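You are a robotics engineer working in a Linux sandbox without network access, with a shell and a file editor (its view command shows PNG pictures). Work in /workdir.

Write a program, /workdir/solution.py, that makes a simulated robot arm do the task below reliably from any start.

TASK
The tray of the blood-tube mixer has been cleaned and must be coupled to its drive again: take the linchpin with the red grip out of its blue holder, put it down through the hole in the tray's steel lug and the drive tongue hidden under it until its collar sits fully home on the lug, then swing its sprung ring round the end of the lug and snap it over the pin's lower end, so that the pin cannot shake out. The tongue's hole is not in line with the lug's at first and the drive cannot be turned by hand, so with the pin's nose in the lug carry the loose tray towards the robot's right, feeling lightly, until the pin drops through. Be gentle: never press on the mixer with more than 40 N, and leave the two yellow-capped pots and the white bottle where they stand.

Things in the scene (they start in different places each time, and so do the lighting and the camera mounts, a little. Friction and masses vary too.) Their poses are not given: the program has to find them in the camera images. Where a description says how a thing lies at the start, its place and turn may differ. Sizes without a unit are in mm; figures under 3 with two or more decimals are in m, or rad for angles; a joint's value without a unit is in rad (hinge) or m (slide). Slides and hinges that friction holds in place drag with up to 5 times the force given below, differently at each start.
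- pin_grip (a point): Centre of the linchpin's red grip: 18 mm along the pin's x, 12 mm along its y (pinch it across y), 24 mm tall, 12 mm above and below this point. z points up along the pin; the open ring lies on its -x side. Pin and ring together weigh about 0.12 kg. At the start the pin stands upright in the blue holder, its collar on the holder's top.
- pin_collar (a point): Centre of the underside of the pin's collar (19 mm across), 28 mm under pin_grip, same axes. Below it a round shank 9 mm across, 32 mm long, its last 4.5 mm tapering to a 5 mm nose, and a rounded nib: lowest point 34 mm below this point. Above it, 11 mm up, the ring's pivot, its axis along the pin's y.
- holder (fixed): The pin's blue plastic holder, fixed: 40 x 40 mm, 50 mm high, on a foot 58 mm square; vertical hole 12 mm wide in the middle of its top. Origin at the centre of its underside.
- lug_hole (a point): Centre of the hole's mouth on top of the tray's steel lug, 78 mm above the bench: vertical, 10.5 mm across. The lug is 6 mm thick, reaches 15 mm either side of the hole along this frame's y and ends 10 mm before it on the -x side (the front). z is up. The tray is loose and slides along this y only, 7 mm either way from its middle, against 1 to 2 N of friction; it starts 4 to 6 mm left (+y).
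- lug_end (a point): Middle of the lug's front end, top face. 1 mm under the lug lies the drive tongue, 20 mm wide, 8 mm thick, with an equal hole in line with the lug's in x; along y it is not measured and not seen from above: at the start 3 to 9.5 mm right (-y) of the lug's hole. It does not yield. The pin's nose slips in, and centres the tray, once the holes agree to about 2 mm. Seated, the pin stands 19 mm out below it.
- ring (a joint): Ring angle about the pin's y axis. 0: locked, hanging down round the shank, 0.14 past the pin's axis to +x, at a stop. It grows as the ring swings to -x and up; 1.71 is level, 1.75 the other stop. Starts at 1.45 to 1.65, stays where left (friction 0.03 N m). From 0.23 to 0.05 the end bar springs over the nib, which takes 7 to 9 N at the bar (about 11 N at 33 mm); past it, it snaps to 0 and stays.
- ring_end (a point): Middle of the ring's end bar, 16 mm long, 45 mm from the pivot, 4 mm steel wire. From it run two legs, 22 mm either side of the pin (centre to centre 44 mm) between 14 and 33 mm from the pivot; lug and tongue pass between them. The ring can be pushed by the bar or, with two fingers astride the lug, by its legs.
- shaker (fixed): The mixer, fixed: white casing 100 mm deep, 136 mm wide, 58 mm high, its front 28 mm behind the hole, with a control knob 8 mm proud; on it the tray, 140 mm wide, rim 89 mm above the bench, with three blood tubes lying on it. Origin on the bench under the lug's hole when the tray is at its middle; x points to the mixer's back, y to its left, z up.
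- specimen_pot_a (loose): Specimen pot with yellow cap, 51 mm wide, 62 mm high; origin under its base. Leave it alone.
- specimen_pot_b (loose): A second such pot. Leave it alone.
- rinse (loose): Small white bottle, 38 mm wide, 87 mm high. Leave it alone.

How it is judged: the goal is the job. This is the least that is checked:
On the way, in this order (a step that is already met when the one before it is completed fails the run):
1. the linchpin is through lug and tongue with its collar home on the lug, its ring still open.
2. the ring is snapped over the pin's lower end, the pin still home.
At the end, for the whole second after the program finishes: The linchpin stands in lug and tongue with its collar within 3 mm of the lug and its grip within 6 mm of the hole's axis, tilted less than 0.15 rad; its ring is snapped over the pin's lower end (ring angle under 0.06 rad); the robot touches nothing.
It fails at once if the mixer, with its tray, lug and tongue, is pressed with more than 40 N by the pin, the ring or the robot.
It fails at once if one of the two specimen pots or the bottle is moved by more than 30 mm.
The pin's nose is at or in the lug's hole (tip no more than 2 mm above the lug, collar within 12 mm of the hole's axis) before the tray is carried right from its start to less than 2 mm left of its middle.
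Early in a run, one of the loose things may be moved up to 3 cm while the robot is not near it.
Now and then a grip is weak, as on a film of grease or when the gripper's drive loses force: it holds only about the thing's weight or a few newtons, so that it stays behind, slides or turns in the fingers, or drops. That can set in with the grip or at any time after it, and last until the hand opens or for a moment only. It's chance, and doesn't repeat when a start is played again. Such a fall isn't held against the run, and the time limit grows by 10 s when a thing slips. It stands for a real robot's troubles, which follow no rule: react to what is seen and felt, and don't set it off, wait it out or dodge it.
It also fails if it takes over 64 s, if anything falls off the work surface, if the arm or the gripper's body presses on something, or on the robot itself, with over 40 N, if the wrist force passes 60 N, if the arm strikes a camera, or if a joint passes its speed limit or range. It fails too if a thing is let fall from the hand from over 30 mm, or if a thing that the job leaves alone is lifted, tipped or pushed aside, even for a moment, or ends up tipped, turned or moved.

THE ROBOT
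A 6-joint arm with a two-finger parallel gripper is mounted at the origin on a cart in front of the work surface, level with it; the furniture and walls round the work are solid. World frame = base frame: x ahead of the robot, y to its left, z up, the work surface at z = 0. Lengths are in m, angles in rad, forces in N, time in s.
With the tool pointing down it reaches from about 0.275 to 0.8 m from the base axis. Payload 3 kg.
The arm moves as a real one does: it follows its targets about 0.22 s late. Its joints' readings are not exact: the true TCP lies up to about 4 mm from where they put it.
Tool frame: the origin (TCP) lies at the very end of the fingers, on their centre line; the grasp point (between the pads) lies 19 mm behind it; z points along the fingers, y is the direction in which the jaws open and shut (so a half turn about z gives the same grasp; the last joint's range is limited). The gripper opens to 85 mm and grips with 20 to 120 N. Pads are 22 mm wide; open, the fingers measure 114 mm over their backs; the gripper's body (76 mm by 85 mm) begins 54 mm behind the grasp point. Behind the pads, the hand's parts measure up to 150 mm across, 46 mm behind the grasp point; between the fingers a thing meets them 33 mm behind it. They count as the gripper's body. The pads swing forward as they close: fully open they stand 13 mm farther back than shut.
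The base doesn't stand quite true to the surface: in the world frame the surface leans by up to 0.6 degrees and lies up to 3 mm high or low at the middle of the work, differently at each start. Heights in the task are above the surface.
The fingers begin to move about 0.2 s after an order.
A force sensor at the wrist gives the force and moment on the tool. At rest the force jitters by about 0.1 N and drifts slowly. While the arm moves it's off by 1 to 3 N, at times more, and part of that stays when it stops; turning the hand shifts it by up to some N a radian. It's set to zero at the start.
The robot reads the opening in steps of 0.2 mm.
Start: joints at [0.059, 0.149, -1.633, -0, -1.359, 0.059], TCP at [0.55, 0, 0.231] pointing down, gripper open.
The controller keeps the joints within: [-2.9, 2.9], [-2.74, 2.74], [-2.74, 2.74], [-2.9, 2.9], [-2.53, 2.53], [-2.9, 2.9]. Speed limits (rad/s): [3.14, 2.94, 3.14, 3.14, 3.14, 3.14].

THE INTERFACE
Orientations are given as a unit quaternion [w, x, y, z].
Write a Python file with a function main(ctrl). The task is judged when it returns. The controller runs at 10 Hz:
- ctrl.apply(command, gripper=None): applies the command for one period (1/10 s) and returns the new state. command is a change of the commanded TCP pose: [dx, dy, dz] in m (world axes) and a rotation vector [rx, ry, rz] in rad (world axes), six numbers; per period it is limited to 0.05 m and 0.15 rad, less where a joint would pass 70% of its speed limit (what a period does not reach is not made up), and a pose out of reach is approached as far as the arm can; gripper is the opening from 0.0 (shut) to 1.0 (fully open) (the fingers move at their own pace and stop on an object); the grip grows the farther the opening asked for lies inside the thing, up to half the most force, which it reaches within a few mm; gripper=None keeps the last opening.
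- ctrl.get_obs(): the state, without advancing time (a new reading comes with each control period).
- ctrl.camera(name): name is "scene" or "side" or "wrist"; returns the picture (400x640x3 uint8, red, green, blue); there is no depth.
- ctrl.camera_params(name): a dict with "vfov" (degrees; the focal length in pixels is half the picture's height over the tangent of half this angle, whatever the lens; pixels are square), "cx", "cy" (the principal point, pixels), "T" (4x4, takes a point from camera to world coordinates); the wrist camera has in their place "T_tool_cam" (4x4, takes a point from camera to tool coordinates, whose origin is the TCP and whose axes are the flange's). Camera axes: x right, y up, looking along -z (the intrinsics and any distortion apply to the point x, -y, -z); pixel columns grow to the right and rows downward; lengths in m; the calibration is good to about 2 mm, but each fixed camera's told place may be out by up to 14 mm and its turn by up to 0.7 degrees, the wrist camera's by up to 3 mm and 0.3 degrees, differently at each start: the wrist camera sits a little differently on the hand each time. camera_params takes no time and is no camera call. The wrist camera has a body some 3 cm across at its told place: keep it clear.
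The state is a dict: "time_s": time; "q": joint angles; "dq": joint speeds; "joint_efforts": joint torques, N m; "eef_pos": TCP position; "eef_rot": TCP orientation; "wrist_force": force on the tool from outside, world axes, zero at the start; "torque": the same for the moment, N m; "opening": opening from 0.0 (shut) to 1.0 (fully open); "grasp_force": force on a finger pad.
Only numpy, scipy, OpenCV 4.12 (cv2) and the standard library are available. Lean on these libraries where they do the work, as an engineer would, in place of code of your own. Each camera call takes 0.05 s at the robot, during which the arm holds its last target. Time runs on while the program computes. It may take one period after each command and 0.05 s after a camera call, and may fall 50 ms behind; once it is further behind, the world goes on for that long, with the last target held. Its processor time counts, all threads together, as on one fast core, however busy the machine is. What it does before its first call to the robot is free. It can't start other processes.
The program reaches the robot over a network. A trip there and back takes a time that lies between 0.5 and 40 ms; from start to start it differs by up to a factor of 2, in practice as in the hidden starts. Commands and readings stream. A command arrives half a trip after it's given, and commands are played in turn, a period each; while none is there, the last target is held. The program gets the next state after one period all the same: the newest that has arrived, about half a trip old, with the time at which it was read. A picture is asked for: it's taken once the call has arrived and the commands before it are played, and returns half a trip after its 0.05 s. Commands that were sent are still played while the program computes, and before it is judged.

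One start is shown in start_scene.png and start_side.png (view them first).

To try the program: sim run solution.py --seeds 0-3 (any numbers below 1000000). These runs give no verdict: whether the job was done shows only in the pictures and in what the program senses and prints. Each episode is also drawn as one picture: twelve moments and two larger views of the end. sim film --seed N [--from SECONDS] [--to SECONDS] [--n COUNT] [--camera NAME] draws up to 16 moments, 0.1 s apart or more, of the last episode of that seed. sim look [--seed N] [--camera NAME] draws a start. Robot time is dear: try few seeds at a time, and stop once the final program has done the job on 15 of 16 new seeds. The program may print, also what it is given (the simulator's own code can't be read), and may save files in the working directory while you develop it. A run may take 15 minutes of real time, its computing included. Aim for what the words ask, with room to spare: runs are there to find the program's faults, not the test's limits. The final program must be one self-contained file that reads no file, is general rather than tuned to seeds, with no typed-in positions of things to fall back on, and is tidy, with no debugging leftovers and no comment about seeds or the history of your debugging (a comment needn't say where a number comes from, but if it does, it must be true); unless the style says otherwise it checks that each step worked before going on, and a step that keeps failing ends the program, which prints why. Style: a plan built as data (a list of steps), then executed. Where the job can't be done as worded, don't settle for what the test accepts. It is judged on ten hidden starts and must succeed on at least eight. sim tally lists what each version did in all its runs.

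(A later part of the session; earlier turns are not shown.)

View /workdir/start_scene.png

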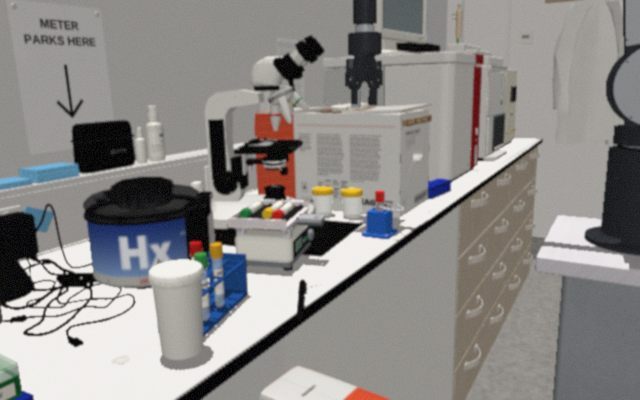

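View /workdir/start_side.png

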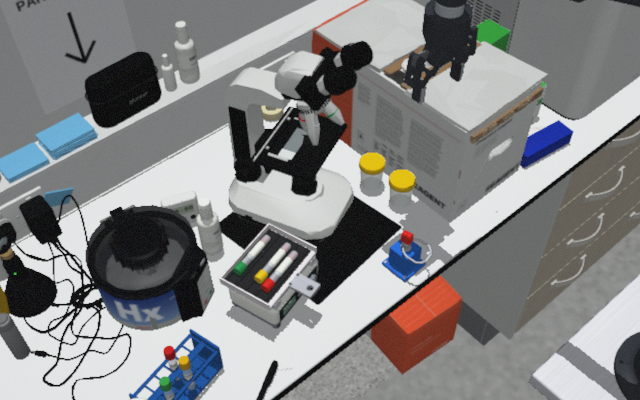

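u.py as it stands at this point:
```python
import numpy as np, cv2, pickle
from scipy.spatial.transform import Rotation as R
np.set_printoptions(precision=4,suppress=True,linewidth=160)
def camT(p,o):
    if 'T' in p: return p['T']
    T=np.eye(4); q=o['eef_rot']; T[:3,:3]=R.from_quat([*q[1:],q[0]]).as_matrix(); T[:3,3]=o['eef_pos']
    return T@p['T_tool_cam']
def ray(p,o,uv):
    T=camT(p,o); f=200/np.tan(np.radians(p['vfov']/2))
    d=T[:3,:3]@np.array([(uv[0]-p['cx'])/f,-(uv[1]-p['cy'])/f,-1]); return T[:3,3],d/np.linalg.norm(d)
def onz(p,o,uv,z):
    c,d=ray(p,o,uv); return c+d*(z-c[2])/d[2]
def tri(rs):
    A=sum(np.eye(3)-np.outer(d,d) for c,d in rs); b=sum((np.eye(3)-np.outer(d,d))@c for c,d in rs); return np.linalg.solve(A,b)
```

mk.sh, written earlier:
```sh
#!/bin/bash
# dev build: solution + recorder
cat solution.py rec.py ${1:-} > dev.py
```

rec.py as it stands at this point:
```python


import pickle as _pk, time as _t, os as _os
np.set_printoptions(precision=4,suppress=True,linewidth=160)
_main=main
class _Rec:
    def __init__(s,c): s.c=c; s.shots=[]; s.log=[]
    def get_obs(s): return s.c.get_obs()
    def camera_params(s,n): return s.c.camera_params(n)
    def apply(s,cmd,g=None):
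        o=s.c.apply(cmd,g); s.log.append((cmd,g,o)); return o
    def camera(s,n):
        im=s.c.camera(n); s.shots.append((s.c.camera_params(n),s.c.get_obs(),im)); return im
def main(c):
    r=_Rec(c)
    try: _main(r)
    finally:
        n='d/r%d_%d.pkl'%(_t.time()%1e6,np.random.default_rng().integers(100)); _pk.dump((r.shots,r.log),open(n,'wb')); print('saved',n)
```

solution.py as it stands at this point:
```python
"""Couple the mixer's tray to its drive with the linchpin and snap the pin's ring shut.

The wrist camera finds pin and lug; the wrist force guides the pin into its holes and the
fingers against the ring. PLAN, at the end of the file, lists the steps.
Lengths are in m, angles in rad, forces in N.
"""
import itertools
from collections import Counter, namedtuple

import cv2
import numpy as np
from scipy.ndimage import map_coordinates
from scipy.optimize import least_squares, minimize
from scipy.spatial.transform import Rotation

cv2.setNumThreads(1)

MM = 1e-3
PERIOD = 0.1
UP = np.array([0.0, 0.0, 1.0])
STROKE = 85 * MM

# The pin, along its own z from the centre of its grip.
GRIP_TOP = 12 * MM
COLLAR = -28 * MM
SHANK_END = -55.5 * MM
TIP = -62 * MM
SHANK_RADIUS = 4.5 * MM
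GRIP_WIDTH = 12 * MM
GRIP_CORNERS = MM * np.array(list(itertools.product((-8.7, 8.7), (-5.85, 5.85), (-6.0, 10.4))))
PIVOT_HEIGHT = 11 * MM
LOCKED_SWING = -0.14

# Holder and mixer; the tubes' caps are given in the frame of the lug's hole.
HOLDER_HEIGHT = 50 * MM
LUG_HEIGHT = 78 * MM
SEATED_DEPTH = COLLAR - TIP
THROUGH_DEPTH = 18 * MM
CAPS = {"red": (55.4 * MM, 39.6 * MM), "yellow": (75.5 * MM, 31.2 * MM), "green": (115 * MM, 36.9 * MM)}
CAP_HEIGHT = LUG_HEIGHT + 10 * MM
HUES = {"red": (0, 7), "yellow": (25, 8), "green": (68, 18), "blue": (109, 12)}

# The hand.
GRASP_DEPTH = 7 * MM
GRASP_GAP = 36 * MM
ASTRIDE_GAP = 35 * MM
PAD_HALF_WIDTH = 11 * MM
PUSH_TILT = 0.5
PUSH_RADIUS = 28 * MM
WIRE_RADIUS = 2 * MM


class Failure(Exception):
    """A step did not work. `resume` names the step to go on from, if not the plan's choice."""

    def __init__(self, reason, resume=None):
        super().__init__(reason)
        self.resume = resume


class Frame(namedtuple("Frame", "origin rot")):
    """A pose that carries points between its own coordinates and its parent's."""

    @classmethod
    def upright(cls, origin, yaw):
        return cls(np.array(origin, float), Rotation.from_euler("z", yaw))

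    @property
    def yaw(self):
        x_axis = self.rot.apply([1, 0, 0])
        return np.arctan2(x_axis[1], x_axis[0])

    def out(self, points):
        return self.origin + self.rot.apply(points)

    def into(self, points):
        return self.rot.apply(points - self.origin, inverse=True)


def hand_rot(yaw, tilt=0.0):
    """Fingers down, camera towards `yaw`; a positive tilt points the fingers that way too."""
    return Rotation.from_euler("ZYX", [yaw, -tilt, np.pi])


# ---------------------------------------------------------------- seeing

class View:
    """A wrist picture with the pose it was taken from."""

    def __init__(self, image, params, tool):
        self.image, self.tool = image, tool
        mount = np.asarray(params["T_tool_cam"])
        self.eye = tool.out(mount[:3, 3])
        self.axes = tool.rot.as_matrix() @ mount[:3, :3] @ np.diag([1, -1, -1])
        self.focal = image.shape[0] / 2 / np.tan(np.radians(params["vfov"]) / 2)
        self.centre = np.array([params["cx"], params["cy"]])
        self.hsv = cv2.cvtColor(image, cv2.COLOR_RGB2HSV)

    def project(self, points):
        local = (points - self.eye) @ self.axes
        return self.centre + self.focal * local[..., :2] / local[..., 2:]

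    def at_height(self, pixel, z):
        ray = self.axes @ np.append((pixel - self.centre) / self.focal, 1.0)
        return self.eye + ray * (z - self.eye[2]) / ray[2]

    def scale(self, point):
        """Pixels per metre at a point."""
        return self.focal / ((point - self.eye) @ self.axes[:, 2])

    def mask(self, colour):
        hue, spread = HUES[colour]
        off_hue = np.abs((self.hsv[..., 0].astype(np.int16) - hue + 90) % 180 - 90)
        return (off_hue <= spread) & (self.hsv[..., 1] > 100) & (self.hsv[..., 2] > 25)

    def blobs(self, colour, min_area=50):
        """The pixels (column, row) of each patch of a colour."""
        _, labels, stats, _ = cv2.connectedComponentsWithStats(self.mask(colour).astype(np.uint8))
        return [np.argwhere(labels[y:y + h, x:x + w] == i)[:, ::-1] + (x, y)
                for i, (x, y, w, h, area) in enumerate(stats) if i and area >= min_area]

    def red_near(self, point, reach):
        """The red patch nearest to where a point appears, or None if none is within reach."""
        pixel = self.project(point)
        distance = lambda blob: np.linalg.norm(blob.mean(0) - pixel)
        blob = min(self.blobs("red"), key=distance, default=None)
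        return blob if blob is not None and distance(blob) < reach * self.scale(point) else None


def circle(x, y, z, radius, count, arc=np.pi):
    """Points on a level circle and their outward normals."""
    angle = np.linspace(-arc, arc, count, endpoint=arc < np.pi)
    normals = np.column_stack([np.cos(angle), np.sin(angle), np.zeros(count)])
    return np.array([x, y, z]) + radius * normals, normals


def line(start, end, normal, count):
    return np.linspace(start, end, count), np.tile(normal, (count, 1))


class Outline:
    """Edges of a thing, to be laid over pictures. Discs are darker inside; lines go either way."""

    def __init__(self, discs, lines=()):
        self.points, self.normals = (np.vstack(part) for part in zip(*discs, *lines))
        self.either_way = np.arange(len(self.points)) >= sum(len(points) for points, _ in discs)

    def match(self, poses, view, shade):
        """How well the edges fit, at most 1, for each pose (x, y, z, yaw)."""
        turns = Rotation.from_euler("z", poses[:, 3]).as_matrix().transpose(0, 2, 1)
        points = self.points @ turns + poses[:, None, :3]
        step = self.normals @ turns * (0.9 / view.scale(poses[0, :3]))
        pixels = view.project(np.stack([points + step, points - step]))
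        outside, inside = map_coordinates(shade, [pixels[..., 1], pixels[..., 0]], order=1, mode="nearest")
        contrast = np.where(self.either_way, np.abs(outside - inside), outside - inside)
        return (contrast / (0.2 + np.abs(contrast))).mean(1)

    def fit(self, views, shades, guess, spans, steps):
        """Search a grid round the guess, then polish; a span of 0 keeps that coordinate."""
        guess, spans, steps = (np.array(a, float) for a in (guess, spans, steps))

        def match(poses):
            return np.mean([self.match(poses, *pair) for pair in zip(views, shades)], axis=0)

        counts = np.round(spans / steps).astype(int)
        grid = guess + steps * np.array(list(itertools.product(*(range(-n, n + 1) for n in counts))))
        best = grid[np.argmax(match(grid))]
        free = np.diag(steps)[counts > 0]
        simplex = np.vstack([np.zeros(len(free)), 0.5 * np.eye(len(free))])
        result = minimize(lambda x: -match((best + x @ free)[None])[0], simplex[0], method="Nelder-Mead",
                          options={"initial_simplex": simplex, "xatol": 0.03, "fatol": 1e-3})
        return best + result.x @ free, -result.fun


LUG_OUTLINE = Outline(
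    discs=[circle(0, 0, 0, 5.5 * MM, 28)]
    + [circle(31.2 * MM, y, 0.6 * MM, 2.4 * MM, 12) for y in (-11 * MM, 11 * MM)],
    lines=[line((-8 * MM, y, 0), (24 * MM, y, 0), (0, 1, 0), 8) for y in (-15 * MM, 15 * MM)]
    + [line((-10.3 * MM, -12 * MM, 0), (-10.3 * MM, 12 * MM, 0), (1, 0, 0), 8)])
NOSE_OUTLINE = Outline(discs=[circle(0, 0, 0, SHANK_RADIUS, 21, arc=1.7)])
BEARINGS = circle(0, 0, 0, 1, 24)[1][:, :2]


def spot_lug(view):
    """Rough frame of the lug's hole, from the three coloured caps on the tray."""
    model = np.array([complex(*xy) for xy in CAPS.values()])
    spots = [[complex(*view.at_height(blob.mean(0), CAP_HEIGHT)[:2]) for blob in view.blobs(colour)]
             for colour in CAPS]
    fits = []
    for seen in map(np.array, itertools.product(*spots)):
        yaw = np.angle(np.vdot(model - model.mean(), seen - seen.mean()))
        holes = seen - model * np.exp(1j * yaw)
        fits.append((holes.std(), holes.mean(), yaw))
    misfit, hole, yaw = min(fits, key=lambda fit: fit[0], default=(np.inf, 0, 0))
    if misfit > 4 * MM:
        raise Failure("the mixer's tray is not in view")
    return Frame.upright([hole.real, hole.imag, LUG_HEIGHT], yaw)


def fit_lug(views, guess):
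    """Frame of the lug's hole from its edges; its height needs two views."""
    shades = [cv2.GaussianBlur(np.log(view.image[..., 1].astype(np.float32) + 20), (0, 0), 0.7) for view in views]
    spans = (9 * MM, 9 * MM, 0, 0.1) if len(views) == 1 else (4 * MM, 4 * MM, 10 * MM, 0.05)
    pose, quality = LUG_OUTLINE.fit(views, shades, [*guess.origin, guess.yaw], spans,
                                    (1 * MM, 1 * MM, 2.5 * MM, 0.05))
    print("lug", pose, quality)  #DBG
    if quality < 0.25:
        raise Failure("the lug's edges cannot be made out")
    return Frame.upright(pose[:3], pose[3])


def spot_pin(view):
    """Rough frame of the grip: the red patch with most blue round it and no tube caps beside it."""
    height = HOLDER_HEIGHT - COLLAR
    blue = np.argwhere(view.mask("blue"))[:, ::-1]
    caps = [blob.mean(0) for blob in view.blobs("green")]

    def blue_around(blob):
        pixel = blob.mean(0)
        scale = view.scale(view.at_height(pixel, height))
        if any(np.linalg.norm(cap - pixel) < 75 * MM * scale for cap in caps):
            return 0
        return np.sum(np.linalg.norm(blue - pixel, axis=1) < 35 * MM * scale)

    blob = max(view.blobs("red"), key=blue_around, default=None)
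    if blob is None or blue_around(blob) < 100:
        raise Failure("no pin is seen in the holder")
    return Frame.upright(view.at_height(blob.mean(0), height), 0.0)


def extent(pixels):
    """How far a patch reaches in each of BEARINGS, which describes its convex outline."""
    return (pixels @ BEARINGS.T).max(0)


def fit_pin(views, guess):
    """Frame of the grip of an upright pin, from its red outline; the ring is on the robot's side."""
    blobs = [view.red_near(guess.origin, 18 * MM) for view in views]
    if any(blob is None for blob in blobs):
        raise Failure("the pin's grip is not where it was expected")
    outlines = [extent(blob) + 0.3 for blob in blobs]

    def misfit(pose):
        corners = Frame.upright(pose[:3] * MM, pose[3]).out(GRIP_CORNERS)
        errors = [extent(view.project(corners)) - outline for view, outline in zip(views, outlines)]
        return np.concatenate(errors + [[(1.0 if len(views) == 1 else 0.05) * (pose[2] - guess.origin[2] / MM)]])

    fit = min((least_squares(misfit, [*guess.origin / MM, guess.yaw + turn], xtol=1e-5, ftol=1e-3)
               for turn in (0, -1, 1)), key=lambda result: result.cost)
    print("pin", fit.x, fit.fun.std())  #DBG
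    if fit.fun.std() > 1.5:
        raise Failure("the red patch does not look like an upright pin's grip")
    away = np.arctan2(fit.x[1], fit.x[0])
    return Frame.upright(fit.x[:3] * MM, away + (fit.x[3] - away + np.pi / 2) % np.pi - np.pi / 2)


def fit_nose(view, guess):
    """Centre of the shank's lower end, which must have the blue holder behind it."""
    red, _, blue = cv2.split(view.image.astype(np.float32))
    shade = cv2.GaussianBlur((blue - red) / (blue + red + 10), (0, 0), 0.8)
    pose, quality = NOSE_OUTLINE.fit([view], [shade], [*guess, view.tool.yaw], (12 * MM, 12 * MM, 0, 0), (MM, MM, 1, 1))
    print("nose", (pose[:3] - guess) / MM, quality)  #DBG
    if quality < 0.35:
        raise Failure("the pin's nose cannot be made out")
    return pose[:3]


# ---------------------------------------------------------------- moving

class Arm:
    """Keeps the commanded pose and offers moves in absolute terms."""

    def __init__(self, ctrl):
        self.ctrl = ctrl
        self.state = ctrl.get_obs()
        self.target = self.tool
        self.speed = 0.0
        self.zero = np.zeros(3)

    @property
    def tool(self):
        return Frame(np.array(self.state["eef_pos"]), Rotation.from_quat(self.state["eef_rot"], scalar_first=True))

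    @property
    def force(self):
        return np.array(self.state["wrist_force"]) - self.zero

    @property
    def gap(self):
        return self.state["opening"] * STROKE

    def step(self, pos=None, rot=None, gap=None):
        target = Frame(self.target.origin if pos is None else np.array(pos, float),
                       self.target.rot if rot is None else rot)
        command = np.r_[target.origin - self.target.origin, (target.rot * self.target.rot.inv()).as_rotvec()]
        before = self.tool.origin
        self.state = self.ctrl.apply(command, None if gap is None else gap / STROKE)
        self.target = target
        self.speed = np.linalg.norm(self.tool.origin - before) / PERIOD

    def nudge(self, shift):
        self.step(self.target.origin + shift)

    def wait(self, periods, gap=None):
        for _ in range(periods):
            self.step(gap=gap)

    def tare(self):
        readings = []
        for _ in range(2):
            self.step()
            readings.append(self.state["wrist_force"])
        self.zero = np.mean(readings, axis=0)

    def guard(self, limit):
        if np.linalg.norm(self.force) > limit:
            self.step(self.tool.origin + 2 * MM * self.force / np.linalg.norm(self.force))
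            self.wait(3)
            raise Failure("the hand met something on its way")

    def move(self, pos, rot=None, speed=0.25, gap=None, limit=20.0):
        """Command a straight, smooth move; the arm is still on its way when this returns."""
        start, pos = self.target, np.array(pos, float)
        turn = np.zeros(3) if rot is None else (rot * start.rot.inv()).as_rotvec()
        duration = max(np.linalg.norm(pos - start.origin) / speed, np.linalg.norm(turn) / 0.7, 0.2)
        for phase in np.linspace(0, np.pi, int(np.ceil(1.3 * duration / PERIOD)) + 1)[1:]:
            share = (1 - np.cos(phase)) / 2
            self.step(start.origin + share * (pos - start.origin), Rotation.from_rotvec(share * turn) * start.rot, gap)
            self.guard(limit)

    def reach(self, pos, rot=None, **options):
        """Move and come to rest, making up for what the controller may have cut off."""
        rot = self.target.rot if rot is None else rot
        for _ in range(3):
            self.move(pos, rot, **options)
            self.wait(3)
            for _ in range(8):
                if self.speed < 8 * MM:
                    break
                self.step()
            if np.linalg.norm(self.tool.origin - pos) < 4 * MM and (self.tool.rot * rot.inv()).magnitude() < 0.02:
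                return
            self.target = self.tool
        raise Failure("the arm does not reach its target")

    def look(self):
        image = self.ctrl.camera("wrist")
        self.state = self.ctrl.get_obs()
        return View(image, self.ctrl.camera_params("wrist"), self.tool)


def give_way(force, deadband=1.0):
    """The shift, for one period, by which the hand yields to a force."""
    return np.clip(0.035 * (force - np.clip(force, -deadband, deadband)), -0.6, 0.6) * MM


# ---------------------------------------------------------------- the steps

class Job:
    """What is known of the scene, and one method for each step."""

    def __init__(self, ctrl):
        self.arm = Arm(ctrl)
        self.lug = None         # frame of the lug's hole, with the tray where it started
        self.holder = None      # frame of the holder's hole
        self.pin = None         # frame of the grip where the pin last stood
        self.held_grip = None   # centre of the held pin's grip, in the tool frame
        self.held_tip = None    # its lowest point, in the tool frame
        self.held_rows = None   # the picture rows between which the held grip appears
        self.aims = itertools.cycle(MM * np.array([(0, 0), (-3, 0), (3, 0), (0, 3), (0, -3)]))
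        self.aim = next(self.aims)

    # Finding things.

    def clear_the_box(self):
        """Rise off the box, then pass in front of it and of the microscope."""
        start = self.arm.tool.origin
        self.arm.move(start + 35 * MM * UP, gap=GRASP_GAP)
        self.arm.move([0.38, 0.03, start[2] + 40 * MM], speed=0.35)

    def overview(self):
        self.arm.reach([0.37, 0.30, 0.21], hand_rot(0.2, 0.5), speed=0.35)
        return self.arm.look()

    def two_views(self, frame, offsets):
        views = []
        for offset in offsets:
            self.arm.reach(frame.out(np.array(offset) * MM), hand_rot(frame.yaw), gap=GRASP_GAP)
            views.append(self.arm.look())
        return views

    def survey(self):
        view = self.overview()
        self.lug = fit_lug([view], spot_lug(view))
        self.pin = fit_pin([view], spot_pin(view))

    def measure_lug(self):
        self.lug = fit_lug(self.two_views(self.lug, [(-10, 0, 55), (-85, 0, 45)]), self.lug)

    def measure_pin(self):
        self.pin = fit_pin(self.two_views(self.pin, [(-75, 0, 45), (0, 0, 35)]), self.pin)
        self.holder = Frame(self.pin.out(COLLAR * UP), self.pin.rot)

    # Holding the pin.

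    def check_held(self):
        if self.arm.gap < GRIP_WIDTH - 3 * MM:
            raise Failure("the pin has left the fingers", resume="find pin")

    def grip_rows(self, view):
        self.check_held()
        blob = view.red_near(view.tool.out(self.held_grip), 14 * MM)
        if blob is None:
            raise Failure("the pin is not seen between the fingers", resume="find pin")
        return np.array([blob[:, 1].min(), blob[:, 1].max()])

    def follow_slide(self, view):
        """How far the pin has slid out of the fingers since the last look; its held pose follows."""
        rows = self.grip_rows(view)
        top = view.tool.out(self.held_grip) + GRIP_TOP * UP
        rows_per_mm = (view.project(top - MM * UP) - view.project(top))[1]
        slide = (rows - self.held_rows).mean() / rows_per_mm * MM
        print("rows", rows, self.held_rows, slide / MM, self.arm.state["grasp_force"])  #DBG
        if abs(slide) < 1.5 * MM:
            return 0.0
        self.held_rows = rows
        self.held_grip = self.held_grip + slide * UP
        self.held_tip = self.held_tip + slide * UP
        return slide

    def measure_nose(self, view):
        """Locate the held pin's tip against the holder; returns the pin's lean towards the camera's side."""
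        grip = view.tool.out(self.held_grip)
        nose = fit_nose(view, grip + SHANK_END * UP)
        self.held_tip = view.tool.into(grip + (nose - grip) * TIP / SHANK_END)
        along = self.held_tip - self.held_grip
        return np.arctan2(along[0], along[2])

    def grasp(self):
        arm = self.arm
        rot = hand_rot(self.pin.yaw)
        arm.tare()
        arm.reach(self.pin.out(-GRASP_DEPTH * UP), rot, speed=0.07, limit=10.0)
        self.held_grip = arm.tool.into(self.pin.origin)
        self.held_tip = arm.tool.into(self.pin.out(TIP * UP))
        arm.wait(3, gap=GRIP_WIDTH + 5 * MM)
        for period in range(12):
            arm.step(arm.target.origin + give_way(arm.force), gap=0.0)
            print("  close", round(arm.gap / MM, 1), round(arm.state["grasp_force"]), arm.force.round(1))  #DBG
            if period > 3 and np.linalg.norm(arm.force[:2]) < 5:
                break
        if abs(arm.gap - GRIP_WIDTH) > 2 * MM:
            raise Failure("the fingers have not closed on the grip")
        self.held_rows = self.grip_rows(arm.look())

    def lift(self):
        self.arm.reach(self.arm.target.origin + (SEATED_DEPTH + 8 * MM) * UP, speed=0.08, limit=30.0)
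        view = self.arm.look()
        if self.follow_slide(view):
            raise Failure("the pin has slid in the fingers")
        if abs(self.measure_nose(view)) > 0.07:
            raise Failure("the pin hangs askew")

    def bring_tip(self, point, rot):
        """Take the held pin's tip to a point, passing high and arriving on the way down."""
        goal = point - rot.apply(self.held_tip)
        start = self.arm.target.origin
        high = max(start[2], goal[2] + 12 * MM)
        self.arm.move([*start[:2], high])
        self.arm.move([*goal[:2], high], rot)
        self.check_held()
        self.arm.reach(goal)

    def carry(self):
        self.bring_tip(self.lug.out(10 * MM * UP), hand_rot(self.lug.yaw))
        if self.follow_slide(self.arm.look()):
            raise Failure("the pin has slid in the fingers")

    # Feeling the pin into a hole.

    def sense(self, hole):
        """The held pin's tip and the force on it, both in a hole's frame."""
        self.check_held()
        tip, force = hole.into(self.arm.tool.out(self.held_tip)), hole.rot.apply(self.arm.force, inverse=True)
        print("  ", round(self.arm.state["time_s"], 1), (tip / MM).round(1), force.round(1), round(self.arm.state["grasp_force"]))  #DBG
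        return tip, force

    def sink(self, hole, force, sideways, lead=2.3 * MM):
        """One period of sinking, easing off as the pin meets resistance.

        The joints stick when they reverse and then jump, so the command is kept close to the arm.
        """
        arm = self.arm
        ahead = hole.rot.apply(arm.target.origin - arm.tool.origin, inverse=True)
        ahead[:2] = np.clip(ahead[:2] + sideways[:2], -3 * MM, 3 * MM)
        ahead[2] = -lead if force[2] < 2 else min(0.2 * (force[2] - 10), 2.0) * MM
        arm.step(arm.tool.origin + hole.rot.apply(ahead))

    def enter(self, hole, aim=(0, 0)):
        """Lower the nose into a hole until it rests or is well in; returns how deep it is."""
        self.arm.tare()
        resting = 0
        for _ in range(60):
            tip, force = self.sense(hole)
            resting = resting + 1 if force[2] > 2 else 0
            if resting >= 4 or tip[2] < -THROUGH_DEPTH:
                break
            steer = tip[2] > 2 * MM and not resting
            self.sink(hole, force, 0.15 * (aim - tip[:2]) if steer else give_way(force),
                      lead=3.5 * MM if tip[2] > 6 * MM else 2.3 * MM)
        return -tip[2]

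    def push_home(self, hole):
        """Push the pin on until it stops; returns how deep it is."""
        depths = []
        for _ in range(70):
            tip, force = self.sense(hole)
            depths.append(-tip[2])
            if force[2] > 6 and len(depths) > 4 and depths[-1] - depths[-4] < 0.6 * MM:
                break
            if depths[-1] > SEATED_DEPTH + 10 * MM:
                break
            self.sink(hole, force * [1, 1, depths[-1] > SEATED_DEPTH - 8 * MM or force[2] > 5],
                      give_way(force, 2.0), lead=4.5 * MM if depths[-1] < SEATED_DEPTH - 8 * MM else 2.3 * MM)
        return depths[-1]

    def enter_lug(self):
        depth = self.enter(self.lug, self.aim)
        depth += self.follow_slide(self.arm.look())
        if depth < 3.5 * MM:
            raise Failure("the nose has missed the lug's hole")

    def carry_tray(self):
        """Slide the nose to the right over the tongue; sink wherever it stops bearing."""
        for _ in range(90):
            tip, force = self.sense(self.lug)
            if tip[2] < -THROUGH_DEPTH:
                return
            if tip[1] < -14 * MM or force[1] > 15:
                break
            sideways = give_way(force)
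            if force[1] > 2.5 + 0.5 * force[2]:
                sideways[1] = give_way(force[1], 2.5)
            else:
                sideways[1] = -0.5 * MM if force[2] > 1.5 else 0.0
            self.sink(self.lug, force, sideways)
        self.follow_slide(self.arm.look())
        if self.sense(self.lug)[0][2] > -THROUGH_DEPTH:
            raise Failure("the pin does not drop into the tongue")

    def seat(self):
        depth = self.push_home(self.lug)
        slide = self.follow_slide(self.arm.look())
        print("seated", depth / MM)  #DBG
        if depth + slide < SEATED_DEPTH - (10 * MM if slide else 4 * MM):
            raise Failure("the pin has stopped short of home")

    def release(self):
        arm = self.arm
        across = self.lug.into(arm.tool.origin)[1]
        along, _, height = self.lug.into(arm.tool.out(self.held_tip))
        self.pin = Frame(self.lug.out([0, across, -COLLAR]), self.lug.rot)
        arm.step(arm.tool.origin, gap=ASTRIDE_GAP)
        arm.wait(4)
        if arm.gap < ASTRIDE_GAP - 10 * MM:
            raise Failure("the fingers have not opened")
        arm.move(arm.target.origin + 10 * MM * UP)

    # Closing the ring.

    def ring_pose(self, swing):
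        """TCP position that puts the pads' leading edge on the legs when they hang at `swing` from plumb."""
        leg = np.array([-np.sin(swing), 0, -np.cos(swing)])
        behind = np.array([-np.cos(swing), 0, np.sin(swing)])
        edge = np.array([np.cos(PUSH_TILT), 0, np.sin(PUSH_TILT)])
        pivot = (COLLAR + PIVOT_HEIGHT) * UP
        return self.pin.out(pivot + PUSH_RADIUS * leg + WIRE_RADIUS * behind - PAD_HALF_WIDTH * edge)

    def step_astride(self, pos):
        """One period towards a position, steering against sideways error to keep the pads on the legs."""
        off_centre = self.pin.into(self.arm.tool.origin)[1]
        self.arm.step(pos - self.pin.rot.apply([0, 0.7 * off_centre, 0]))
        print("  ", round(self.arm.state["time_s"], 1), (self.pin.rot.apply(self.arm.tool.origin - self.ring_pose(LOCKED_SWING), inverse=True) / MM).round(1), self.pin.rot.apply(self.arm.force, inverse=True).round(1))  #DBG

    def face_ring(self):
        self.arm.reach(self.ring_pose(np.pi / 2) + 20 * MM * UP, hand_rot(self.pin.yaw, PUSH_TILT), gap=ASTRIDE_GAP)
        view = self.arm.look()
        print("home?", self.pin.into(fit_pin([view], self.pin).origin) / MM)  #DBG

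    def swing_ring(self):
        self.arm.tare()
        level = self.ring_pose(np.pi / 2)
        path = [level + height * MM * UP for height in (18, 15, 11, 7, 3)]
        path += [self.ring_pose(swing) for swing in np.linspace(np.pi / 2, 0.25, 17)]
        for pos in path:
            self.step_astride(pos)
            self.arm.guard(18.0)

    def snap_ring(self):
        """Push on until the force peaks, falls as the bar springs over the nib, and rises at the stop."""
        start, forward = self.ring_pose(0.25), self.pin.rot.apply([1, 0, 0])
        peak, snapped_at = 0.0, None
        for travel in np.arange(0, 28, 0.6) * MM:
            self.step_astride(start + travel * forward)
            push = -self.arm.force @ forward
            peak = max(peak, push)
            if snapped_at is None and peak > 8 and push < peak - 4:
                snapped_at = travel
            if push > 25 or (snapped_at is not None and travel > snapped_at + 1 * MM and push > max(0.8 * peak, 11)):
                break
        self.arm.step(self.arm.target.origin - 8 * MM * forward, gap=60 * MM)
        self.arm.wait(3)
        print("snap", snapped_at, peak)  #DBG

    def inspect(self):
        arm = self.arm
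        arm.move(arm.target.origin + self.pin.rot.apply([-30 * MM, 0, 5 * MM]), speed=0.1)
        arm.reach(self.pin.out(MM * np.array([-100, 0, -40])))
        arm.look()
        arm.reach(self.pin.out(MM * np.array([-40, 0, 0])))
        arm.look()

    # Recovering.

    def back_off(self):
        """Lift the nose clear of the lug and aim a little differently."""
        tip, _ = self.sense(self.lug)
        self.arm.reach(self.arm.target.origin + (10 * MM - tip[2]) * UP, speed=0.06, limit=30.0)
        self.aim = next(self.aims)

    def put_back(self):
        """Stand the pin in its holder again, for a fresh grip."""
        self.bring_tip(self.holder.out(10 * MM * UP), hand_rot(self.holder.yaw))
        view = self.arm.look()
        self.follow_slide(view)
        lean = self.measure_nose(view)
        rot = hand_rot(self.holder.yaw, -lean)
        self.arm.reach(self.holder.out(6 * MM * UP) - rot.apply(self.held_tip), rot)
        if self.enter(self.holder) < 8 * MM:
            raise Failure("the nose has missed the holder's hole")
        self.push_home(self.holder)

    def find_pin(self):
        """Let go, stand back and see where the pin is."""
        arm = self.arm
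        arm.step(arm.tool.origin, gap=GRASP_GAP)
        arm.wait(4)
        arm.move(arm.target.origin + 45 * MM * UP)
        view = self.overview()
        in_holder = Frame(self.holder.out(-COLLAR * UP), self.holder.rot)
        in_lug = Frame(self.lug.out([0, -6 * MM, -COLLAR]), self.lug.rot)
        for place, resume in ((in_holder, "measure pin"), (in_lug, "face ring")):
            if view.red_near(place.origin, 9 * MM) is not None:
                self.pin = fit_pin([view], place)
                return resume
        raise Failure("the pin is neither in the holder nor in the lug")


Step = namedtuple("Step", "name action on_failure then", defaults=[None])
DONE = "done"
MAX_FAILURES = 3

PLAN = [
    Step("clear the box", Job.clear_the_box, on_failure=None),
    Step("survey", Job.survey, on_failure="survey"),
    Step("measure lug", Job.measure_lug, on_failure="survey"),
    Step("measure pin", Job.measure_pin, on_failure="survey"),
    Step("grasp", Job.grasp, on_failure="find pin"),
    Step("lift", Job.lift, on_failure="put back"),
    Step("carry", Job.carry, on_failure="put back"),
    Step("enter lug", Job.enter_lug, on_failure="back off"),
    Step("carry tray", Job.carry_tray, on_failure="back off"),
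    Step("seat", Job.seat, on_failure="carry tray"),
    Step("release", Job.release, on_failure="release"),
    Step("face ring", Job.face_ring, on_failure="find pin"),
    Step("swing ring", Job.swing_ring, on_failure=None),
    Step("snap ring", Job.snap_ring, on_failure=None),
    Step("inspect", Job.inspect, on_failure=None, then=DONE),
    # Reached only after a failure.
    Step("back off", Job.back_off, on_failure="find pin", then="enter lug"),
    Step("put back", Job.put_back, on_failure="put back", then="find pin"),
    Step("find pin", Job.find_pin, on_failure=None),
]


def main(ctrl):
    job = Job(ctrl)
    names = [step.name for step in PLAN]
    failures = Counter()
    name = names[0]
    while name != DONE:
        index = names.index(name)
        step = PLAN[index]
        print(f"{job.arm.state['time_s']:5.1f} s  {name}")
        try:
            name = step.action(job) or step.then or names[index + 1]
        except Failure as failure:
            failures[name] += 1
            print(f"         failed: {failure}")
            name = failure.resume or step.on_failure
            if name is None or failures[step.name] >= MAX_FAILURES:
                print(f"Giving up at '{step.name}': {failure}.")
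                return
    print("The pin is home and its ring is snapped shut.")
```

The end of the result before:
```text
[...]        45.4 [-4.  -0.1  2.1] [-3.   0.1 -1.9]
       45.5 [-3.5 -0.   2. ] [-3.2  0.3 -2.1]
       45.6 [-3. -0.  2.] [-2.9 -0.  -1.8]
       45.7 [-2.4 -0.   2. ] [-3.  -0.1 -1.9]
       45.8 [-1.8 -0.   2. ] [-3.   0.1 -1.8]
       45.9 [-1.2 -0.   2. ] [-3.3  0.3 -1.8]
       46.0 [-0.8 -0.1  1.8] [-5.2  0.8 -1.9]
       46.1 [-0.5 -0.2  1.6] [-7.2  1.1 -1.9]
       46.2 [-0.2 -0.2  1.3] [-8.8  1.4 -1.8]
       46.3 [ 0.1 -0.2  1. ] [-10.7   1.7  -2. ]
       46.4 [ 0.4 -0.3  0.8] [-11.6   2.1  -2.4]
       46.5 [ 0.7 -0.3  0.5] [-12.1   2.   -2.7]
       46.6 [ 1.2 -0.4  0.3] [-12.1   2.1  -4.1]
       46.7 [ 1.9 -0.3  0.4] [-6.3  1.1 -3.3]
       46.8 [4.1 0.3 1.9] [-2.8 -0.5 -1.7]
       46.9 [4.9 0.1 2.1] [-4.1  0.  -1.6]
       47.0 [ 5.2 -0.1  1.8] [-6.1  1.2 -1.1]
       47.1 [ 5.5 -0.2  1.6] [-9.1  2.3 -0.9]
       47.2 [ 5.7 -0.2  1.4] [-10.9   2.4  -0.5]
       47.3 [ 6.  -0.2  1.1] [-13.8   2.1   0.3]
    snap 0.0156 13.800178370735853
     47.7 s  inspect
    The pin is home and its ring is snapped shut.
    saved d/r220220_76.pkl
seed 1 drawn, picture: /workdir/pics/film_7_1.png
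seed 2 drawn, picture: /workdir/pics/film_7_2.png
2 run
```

```bash
cd /workdir; grep -E "saved|snap " o.txt; python3 -c "
from u import *
import glob
ims=[]
for f in sorted(glob.glob('d/r2202*'))[-2:]+sorted(glob.glob('d/r2201*')):
    S,L=pickle.load(open(f,'rb')); print(f,len(S))
    ims.append(np.hstack([cv2.resize(S[i][2][y-60:y+60,265:385,::-1],None,fx=4,fy=4,interpolation=cv2.INTER_CUBIC) for i,y in ((-3,210),(-2,65),(-1,150))]))
cv2.imwrite('m.png',np.vstack(ims))"
```

View /workdir/m.png

```text
     45.6 s  snap ring
    snap 0.0144 12.098741493773396
    saved d/r220226_69.pkl
     44.0 s  snap ring
    snap 0.0156 13.800178370735853
    saved d/r220220_76.pkl
d/r220220_76.pkl 15
d/r220226_69.pkl 15
```

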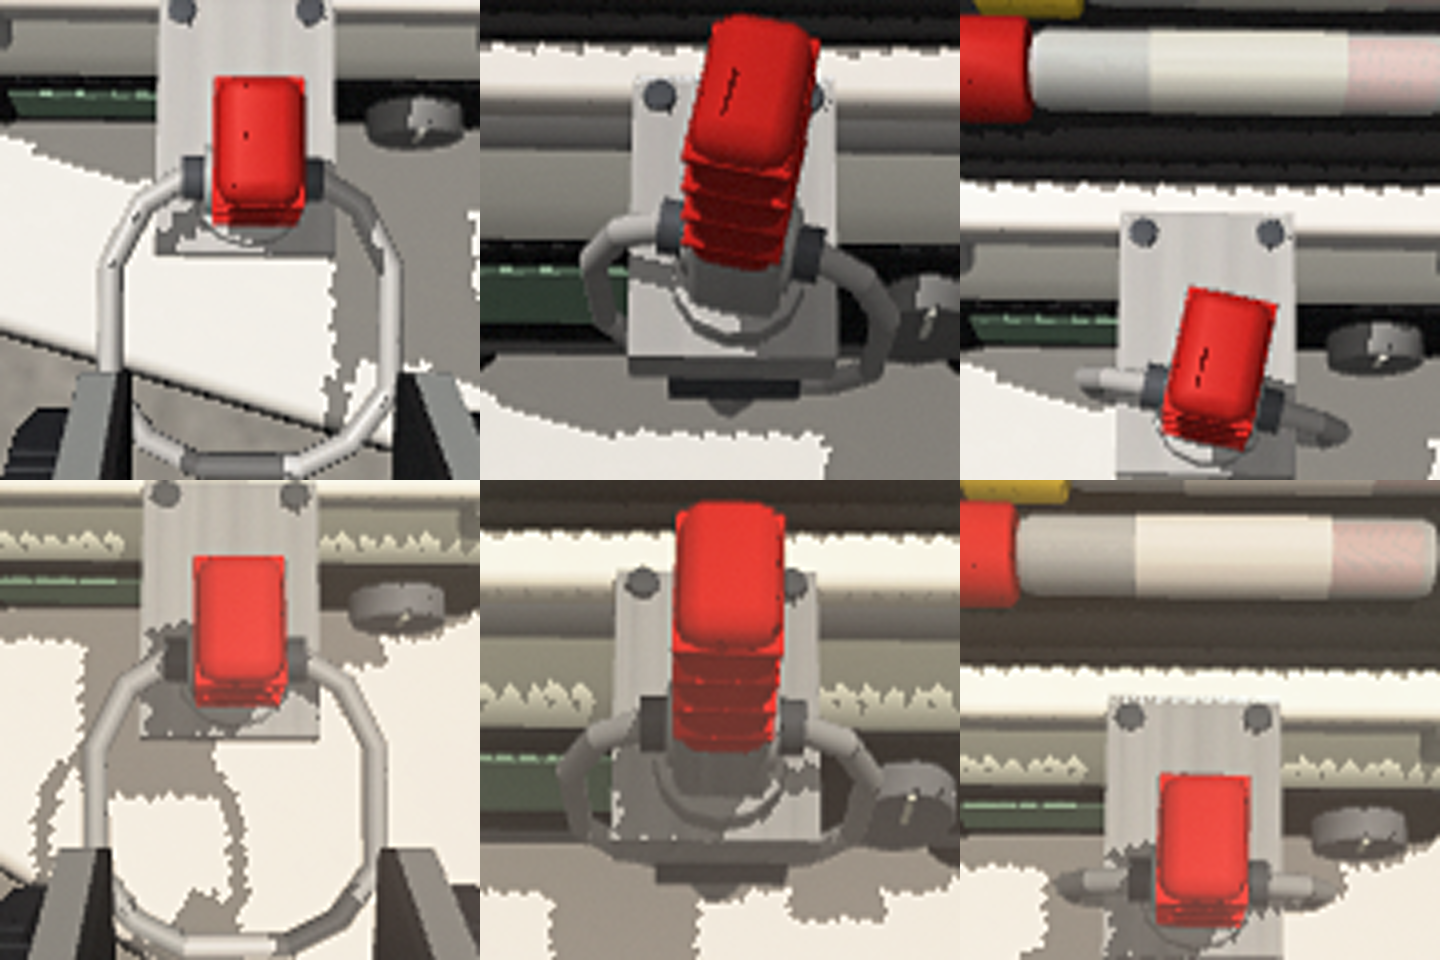

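```bash
cd /workdir; python3 - <<'E'
s=open('solution.py').read()
def rep(a,b,n=1):
    global s
    assert s.count(a)>=1,a
    s=s.replace(a,b)
def between(a,b,new):
    global s
    i=s.index(a); j=s.index(b,i); s=s[:i]+new+s[j:]
rep("SHANK_END = -55.5 * MM\nTIP = -62 * MM","SHANK_END = -54 * MM\nTIP = -60 * MM")
rep("THROUGH_DEPTH = 18 * MM","THROUGH_DEPTH = 17 * MM")
rep("GRASP_DEPTH = 7 * MM","WRIST_TO_TCP = 319 * MM\nGRASP_DEPTH = 7 * MM")
rep("self.arm.gap < GRIP_WIDTH - 3 * MM","self.arm.gap < GRIP_WIDTH / 2")
rep("abs(arm.gap - GRIP_WIDTH) > 2 * MM","abs(arm.gap - GRIP_WIDTH) > 3.5 * MM")
rep("(SEATED_DEPTH + 8 * MM) * UP","(SEATED_DEPTH + 10 * MM) * UP")
between("    def bring_tip","    # Feeling",'''    def bring_tip(self, point, rot):
        """Take the held pin's tip to a point, arriving from above and from the left.

        The joints stick and then jump when they reverse; this leaves them set for down and right.
        """
        goal = point - rot.apply(self.held_tip)
        left = np.cross(UP, goal)
        high = goal + 10 * MM * UP + 10 * MM * left / np.linalg.norm(left)
        start = self.arm.target.origin
        if high[2] > start[2]:
            self.arm.move([*start[:2], high[2]])
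        self.arm.move(high, rot)
        self.check_held()
        self.arm.reach(goal)

    def carry(self):
        self.bring_tip(self.lug.out(9 * MM * UP), hand_rot(self.lug.yaw))
        if self.follow_slide(self.arm.look()):
            raise Failure("the pin has slid in the fingers")

''')
between("    def sink(","    def seat(",'''    def sink(self, hole, force, sideways, lead):
        """One period of sinking, with the command `lead` ahead of the arm, less as the pin bears.

        Shifts away from the robot's base are made by the wrist, so that the elbow need not reverse.
        """
        arm = self.arm
        shift = hole.rot.apply([sideways[0], sideways[1], 0])
        outward = np.append(arm.tool.origin[:2], 0) / np.linalg.norm(arm.tool.origin[:2])
        swing = (shift @ outward) / (WRIST_TO_TCP + self.held_tip[2])
        pos = arm.target.origin + shift - swing * self.held_tip[2] * outward
        pos[2] = arm.tool.origin[2] + np.clip(0.22 * (force[2] - 9) * MM if force[2] > 3 else -lead, -lead, 2 * MM)
        arm.step(pos, Rotation.from_rotvec(swing * np.cross(outward, UP)) * arm.target.rot)

    def enter(self, hole, aim=(0, 0)):
        """Lower the nose into a hole until it rests or is well in; returns how deep it is."""
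        self.arm.tare()
        resting = 0
        for _ in range(70):
            tip, force = self.sense(hole)
            resting = resting + 1 if force[2] > 5 else 0
            if resting >= 3 or tip[2] < -THROUGH_DEPTH:
                break
            steer = tip[2] > 1 * MM and force[2] < 2
            self.sink(hole, force, 0.15 * (aim - tip[:2]) if steer else give_way(force),
                      lead=(3.8 if tip[2] > 3 * MM else 2.2) * MM)
        return -tip[2]

    def push_home(self, hole):
        """Push the pin on until it stops; returns how deep it is."""
        depths = []
        for _ in range(70):
            tip, force = self.sense(hole)
            depths.append(-tip[2])
            stalled = force[2] > 6 and len(depths) > 4 and depths[-1] - depths[-4] < 0.6 * MM
            if stalled or depths[-1] > SEATED_DEPTH + 10 * MM:
                break
            far = depths[-1] < SEATED_DEPTH - 5 * MM
            self.sink(hole, force, give_way(force, 2.0), lead=(4.5 if far else 2.3) * MM)
        return depths[-1]

    def enter_lug(self):
        depth = self.enter(self.lug, self.aim)
        depth += self.follow_slide(self.arm.look())
        print("entered", depth / MM)  #DBG
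        if depth < 4 * MM:
            raise Failure("the nose has missed the lug's hole")

    def carry_tray(self):
        """Slide the nose to the right over the tongue, and sink wherever it stops bearing."""
        arm = self.arm
        for _ in range(70):
            tip, force = self.sense(self.lug)
            if tip[2] < -THROUGH_DEPTH:
                return
            behind = self.lug.into(arm.tool.origin)[1] - self.lug.into(arm.target.origin)[1]
            if tip[1] < -14 * MM or force[1] > 15 or behind > 9 * MM:
                break
            sideways = give_way(force, 2.5)
            if force[2] > 2 and force[1] < 2.5 + 0.5 * force[2]:
                sideways[1] = -0.5 * MM
            self.sink(self.lug, force, sideways, lead=2.6 * MM)
        self.follow_slide(arm.look())
        if self.sense(self.lug)[0][2] > -THROUGH_DEPTH:
            raise Failure("the pin does not drop into the tongue")

''')
rep('print("seated", depth / MM)','print("seated", self.sense(self.lug)[0] / MM, self.sense(self.lug)[1])')
rep("        along, _, height = self.lug.into(arm.tool.out(self.held_tip))\n","")
rep("np.linspace(np.pi / 2, 0.25, 17)","np.linspace(np.pi / 2, 0.15, 17)")
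rep("self.ring_pose(0.25)","self.ring_pose(0.15)")
rep('''        arm.reach(self.pin.out(MM * np.array([-40, 0, 0])))
        arm.look()
''','')
between('''        tip, _ = self.sense(self.lug)
        self.arm.reach''','''
    def put_back''','''        tip, _ = self.sense(self.lug)
        self.arm.reach(self.arm.target.origin + (10 * MM - tip[2]) * UP, speed=0.06, limit=30.0)
        self.lug = fit_lug([self.arm.look()], self.lug)
        self.aim = next(self.aims)
''')
rep('self.lug.out(9 * MM * UP)','self.lug.out([*self.aim, 9 * MM])')
rep('then="enter lug"','then="carry"')
open('solution.py','w').write(s)
r=open('rec.py').read()
r=r.replace("_main=main","""_main=main
_pr=print; _lines=[]
def print(*a):
    t=' '.join(map(str,a)); _lines.append(t)
    if not (str(a[0]).strip() in ('','close')): _pr(t)""").replace("print('saved',n)","print('saved',n); open(n[:-3]+'txt','w').write('\\n'.join(_lines))")
open('rec.py','w').write(r)
E
./mk.sh; sim run dev.py --seeds 3-6 > o.txt; cat o.txt
```

```text
seed 3: ran (51.06 s, 0.15 s of it while the program computed)
  peaks (forces smoothed over 0.04 s; joint_speed as a share of its limit): {'wrist_N': 17.62, 'joint_speed': 0.36}
  printed:
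      0.0 s  clear the box
      1.0 s  survey
    lug [0.3965 0.3236 0.078  0.4148] 0.6340360641479492
    pin [443.1913 141.69    77.9983   0.0451] 0.2542381090786332
      2.9 s  measure lug
    lug [0.398  0.3231 0.0759 0.4273] 0.5516334772109985
      5.8 s  measure pin
    pin [445.1146 139.3526  74.963    0.0933] 0.37938923047935635
      8.6 s  grasp
     11.0 s  lift
    rows [238 286] [238 286] -0.0 59.519509077072144
    nose [ 0.5988 -0.1638  0.    ] 0.6623043417930603
     12.4 s  carry
    rows [238 286] [238 286] -0.0 59.51382637023926
     14.9 s  enter lug
    rows [238 286] [238 286] -0.0 60.65203785896301
    entered 8.441938061465883
     18.5 s  carry tray
    rows [238 286] [238 286] -0.0 60.305190682411194
             failed: the pin does not drop into the tongue
     25.6 s  back off
    lug [0.402  0.3155 0.0759 0.4229] 0.45226866006851196
     26.9 s  carry
    rows [238 286] [238 286] -0.0 59.517862200737
     28.5 s  enter lug
    rows [237 286] [238 286] 0.4576905630988527 60.22735297679901
    entered 6.276923132979577
     31.9 s  carry tray
    rows [237 286] [238 286] 0.4603376432756132 60.02438843250275
     39.0 s  seat
    rows [238 286] [238 286] -0.0 62.06481099128723
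    seated [ -0.4029   2.3912 -33.2596] [-0.296   1.9761 19.0848]
     40.9 s  release
     41.6 s  face ring
    pin [398.4647 316.5247 104.5813   0.4431] 0.30664559855394324
    home? [-2.7753  0.1183  0.6988]
     43.1 s  swing ring
     45.5 s  snap ring
    snap 0.010199999999999999 12.6831353490427
     48.2 s  inspect
    The pin is home and its ring is snapped shut.
    saved d/r220419_31.pkl
seed 4: ran (57.67 s, 0.15 s of it while the program computed)
  peaks (forces smoothed over 0.04 s; joint_speed as a share of its limit): {'wrist_N': 17.55, 'joint_speed': 0.51}
  printed:
      0.0 s  clear the box
      1.0 s  survey
    lug [0.4077 0.3815 0.078  0.2652] 0.6289265155792236
    pin [446.2761 134.0365  77.9764   0.6714] 0.26415568554413693
      2.9 s  measure lug
    lug [0.4075 0.3796 0.0802 0.314 ] 0.47494450211524963
      5.8 s  measure pin
    pin [444.5458 134.9396  78.4456   0.6344] 0.2179916251858903
      9.3 s  grasp
     11.6 s  lift
    rows [235 283] [238 286] 2.7402901594887012 26.19852304458618
             failed: the pin has slid in the fingers
     12.8 s  put back
    rows [235 283] [235 283] -0.0 27.052837014198303
    nose [1.8908 0.4986 0.    ] 0.5367247462272644
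     24.2 s  find pin
    pin [446.146  134.9865  78.4379   0.6749] 0.2898206381477249
     26.9 s  measure pin
    pin [444.9484 135.5545  78.5827   0.6347] 0.27709106972613795
     30.1 s  grasp
     32.4 s  lift
    rows [238 286] [238 286] -0.0 59.590739607810974
    nose [-0.0262 -0.8808  0.    ] 0.5595802664756775
     33.7 s  carry
    rows [238 286] [238 286] -0.0 59.58946108818054
     36.4 s  enter lug
    rows [238 286] [238 286] -0.0 60.850006341934204
    entered 9.344694262524486
     40.2 s  carry tray
     45.1 s  seat
    rows [238 286] [238 286] -0.0 61.38887643814087
    seated [ -0.448   -7.1907 -34.1161] [-4.6474  5.7971 12.5335]
     47.4 s  release
     48.2 s  face ring
    pin [409.1819 374.0844 108.9437   0.3512] 0.2613752543314303
    home? [-0.0751  0.7037  0.7881]
     49.8 s  swing ring
     52.2 s  snap ring
    snap 0.010199999999999999 14.77313568682538
     54.9 s  inspect
    The pin is home and its ring is snapped shut.
    saved d/r220425_38.pkl
seed 5: stopped at 64.00 s: out of time (64.0 s, 0.17 s of it while the program computed)
  peaks (forces smoothed over 0.04 s; joint_speed as a share of its limit): {'wrist_N': 18.99, 'joint_speed': 0.37}
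  printed:
      0.0 s  clear the box
      1.0 s  survey
    lug [0.4642 0.409  0.078  0.3413] 0.7201219797134399
    pin [451.4764 117.6985  77.8849   0.3184] 0.6922801462244598
      2.9 s  measure lug
    lug [0.4642 0.4087 0.0773 0.3543] 0.5483450293540955
      5.9 s  measure pin
    pin [452.5007 116.0772  73.9415   0.4657] 0.30695190663005895
      9.2 s  grasp
     12.3 s  lift
    rows [238 286] [238 286] -0.0 59.047876596450806
    nose [ 0.501  -0.9199  0.    ] 0.6730681657791138
     13.7 s  carry
    rows [238 286] [238 286] -0.0 59.033212065696716
     16.6 s  enter lug
    rows [238 286] [238 286] -0.0 60.21144926548004
    entered 8.408133138252005
     20.3 s  carry tray
    rows [238 286] [238 286] -0.0 59.75363731384277
             failed: the pin does not drop into the tongue
     27.4 s  back off
    lug [0.4675 0.3994 0.0773 0.3528] 0.46778884530067444
     28.8 s  carry
    rows [238 286] [238 286] -0.0 59.057902693748474
     30.5 s  enter lug
    rows [237 286] [238 286] 0.45878757384867175 60.02790033817291
    entered 8.463855829712443
     34.7 s  carry tray
    rows [238 286] [238 286] -0.0 61.86723333714326
             failed: the pin does not drop into the tongue
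     41.8 s  back off
    lug [0.4678 0.3996 0.0773 0.3176] 0.5102655291557312
     43.2 s  carry
    rows [238 286] [238 286] -0.0 59.183149337768555
     44.9 s  enter lug
    rows [238 286] [238 286] -0.0 60.26503801345825
    entered 1.6697538058958183
             failed: the nose has missed the lug's hole
     47.2 s  back off
    lug [0.4666 0.3979 0.0773 0.3623] 0.4932507574558258
     48.3 s  carry
    rows [238 286] [238 286] -0.0 59.18767690658569
     50.0 s  enter lug
    rows [238 286] [238 286] -0.0 59.22713577747345
    entered 16.304128271154802
     57.3 s  carry tray
     57.3 s  seat
    rows [238 286] [238 286] -0.0 60.455743074417114
    seated [  0.5864   6.4706 -33.1764] [ 0.6497 -2.3876  9.2297]
     59.6 s  release
     60.4 s  face ring
    pin [464.3806 403.7903 106.4214   0.4047] 0.3355934906122696
    home? [ 0.0612 -1.2629  1.0854]
     61.9 s  swing ring
    saved d/r220436_20.pkl
seed 6: ran (55.98 s, 0.28 s of it while the program computed)
  peaks (forces smoothed over 0.04 s; joint_speed as a share of its limit): {'wrist_N': 26.52, 'joint_speed': 0.36}
  printed:
      0.0 s  clear the box
      1.0 s  survey
    lug [0.3978 0.357  0.078  0.3615] 0.6752107739448547
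    pin [446.4559 157.9125  78.2973   0.5649] 0.2711262306979686
      2.9 s  measure lug
    lug [0.3991 0.356  0.0837 0.3659] 0.6419275999069214
      5.9 s  measure pin
    pin [446.8128 160.1634  81.8821   0.5482] 0.2703666781363519
      9.0 s  grasp
     11.3 s  lift
    rows [238 287] [238 287] -0.0 59.33145225048065
    nose [ 0.1859 -1.1894  0.    ] 0.6750100255012512
     12.7 s  carry
    rows [238 287] [238 287] -0.0 59.32534039020538
     15.4 s  enter lug
    rows [238 287] [238 287] -0.0 60.57608127593994
    entered 8.627422495526087
     19.0 s  carry tray
    rows [238 287] [238 287] -0.0 60.01121520996094
             failed: the pin does not drop into the tongue
     26.1 s  back off
    lug [0.4032 0.3456 0.0837 0.3743] 0.5915248394012451
     27.4 s  carry
    rows [238 287] [238 287] -0.0 59.32419955730438
     29.2 s  enter lug
    rows [238 287] [238 287] -0.0 60.145883560180664
    entered 8.841650413620602
     33.0 s  carry tray
    rows [238 287] [238 287] -0.0 63.86319709941745
             failed: the pin does not drop into the tongue
     40.1 s  back off
    lug [0.404  0.3439 0.0837 0.3663] 0.5809341669082642
     41.4 s  carry
    rows [238 287] [238 287] -0.0 59.34555530548096
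     43.0 s  enter lug
    rows [238 287] [238 287] -0.0 60.319708585739136
    entered 2.196763471615265
             failed: the nose has missed the lug's hole
     45.3 s  back off
    lug [0.4039 0.3436 0.0837 0.3753] 0.5620936751365662
     46.3 s  carry
    rows [238 287] [238 287] -0.0 59.326608180999756
     48.1 s  enter lug
    rows [238 287] [238 287] -0.0 60.481669306755066
    entered 9.152783857414803
     51.8 s  carry tray
    rows [238 287] [238 287] -0.0 64.67418720480055
             failed: the pin does not drop into the tongue
    Giving up at 'carry tray': the pin does not drop into the tongue.
    saved d/r220427_86.pkl
seed 3 drawn, picture: /workdir/pics/film_11_3.png
seed 4 drawn, picture: /workdir/pics/film_11_4.png
seed 5 drawn, picture: /workdir/pics/film_11_5.png
seed 6 drawn, picture: /workdir/pics/film_11_6.png
4 run
```

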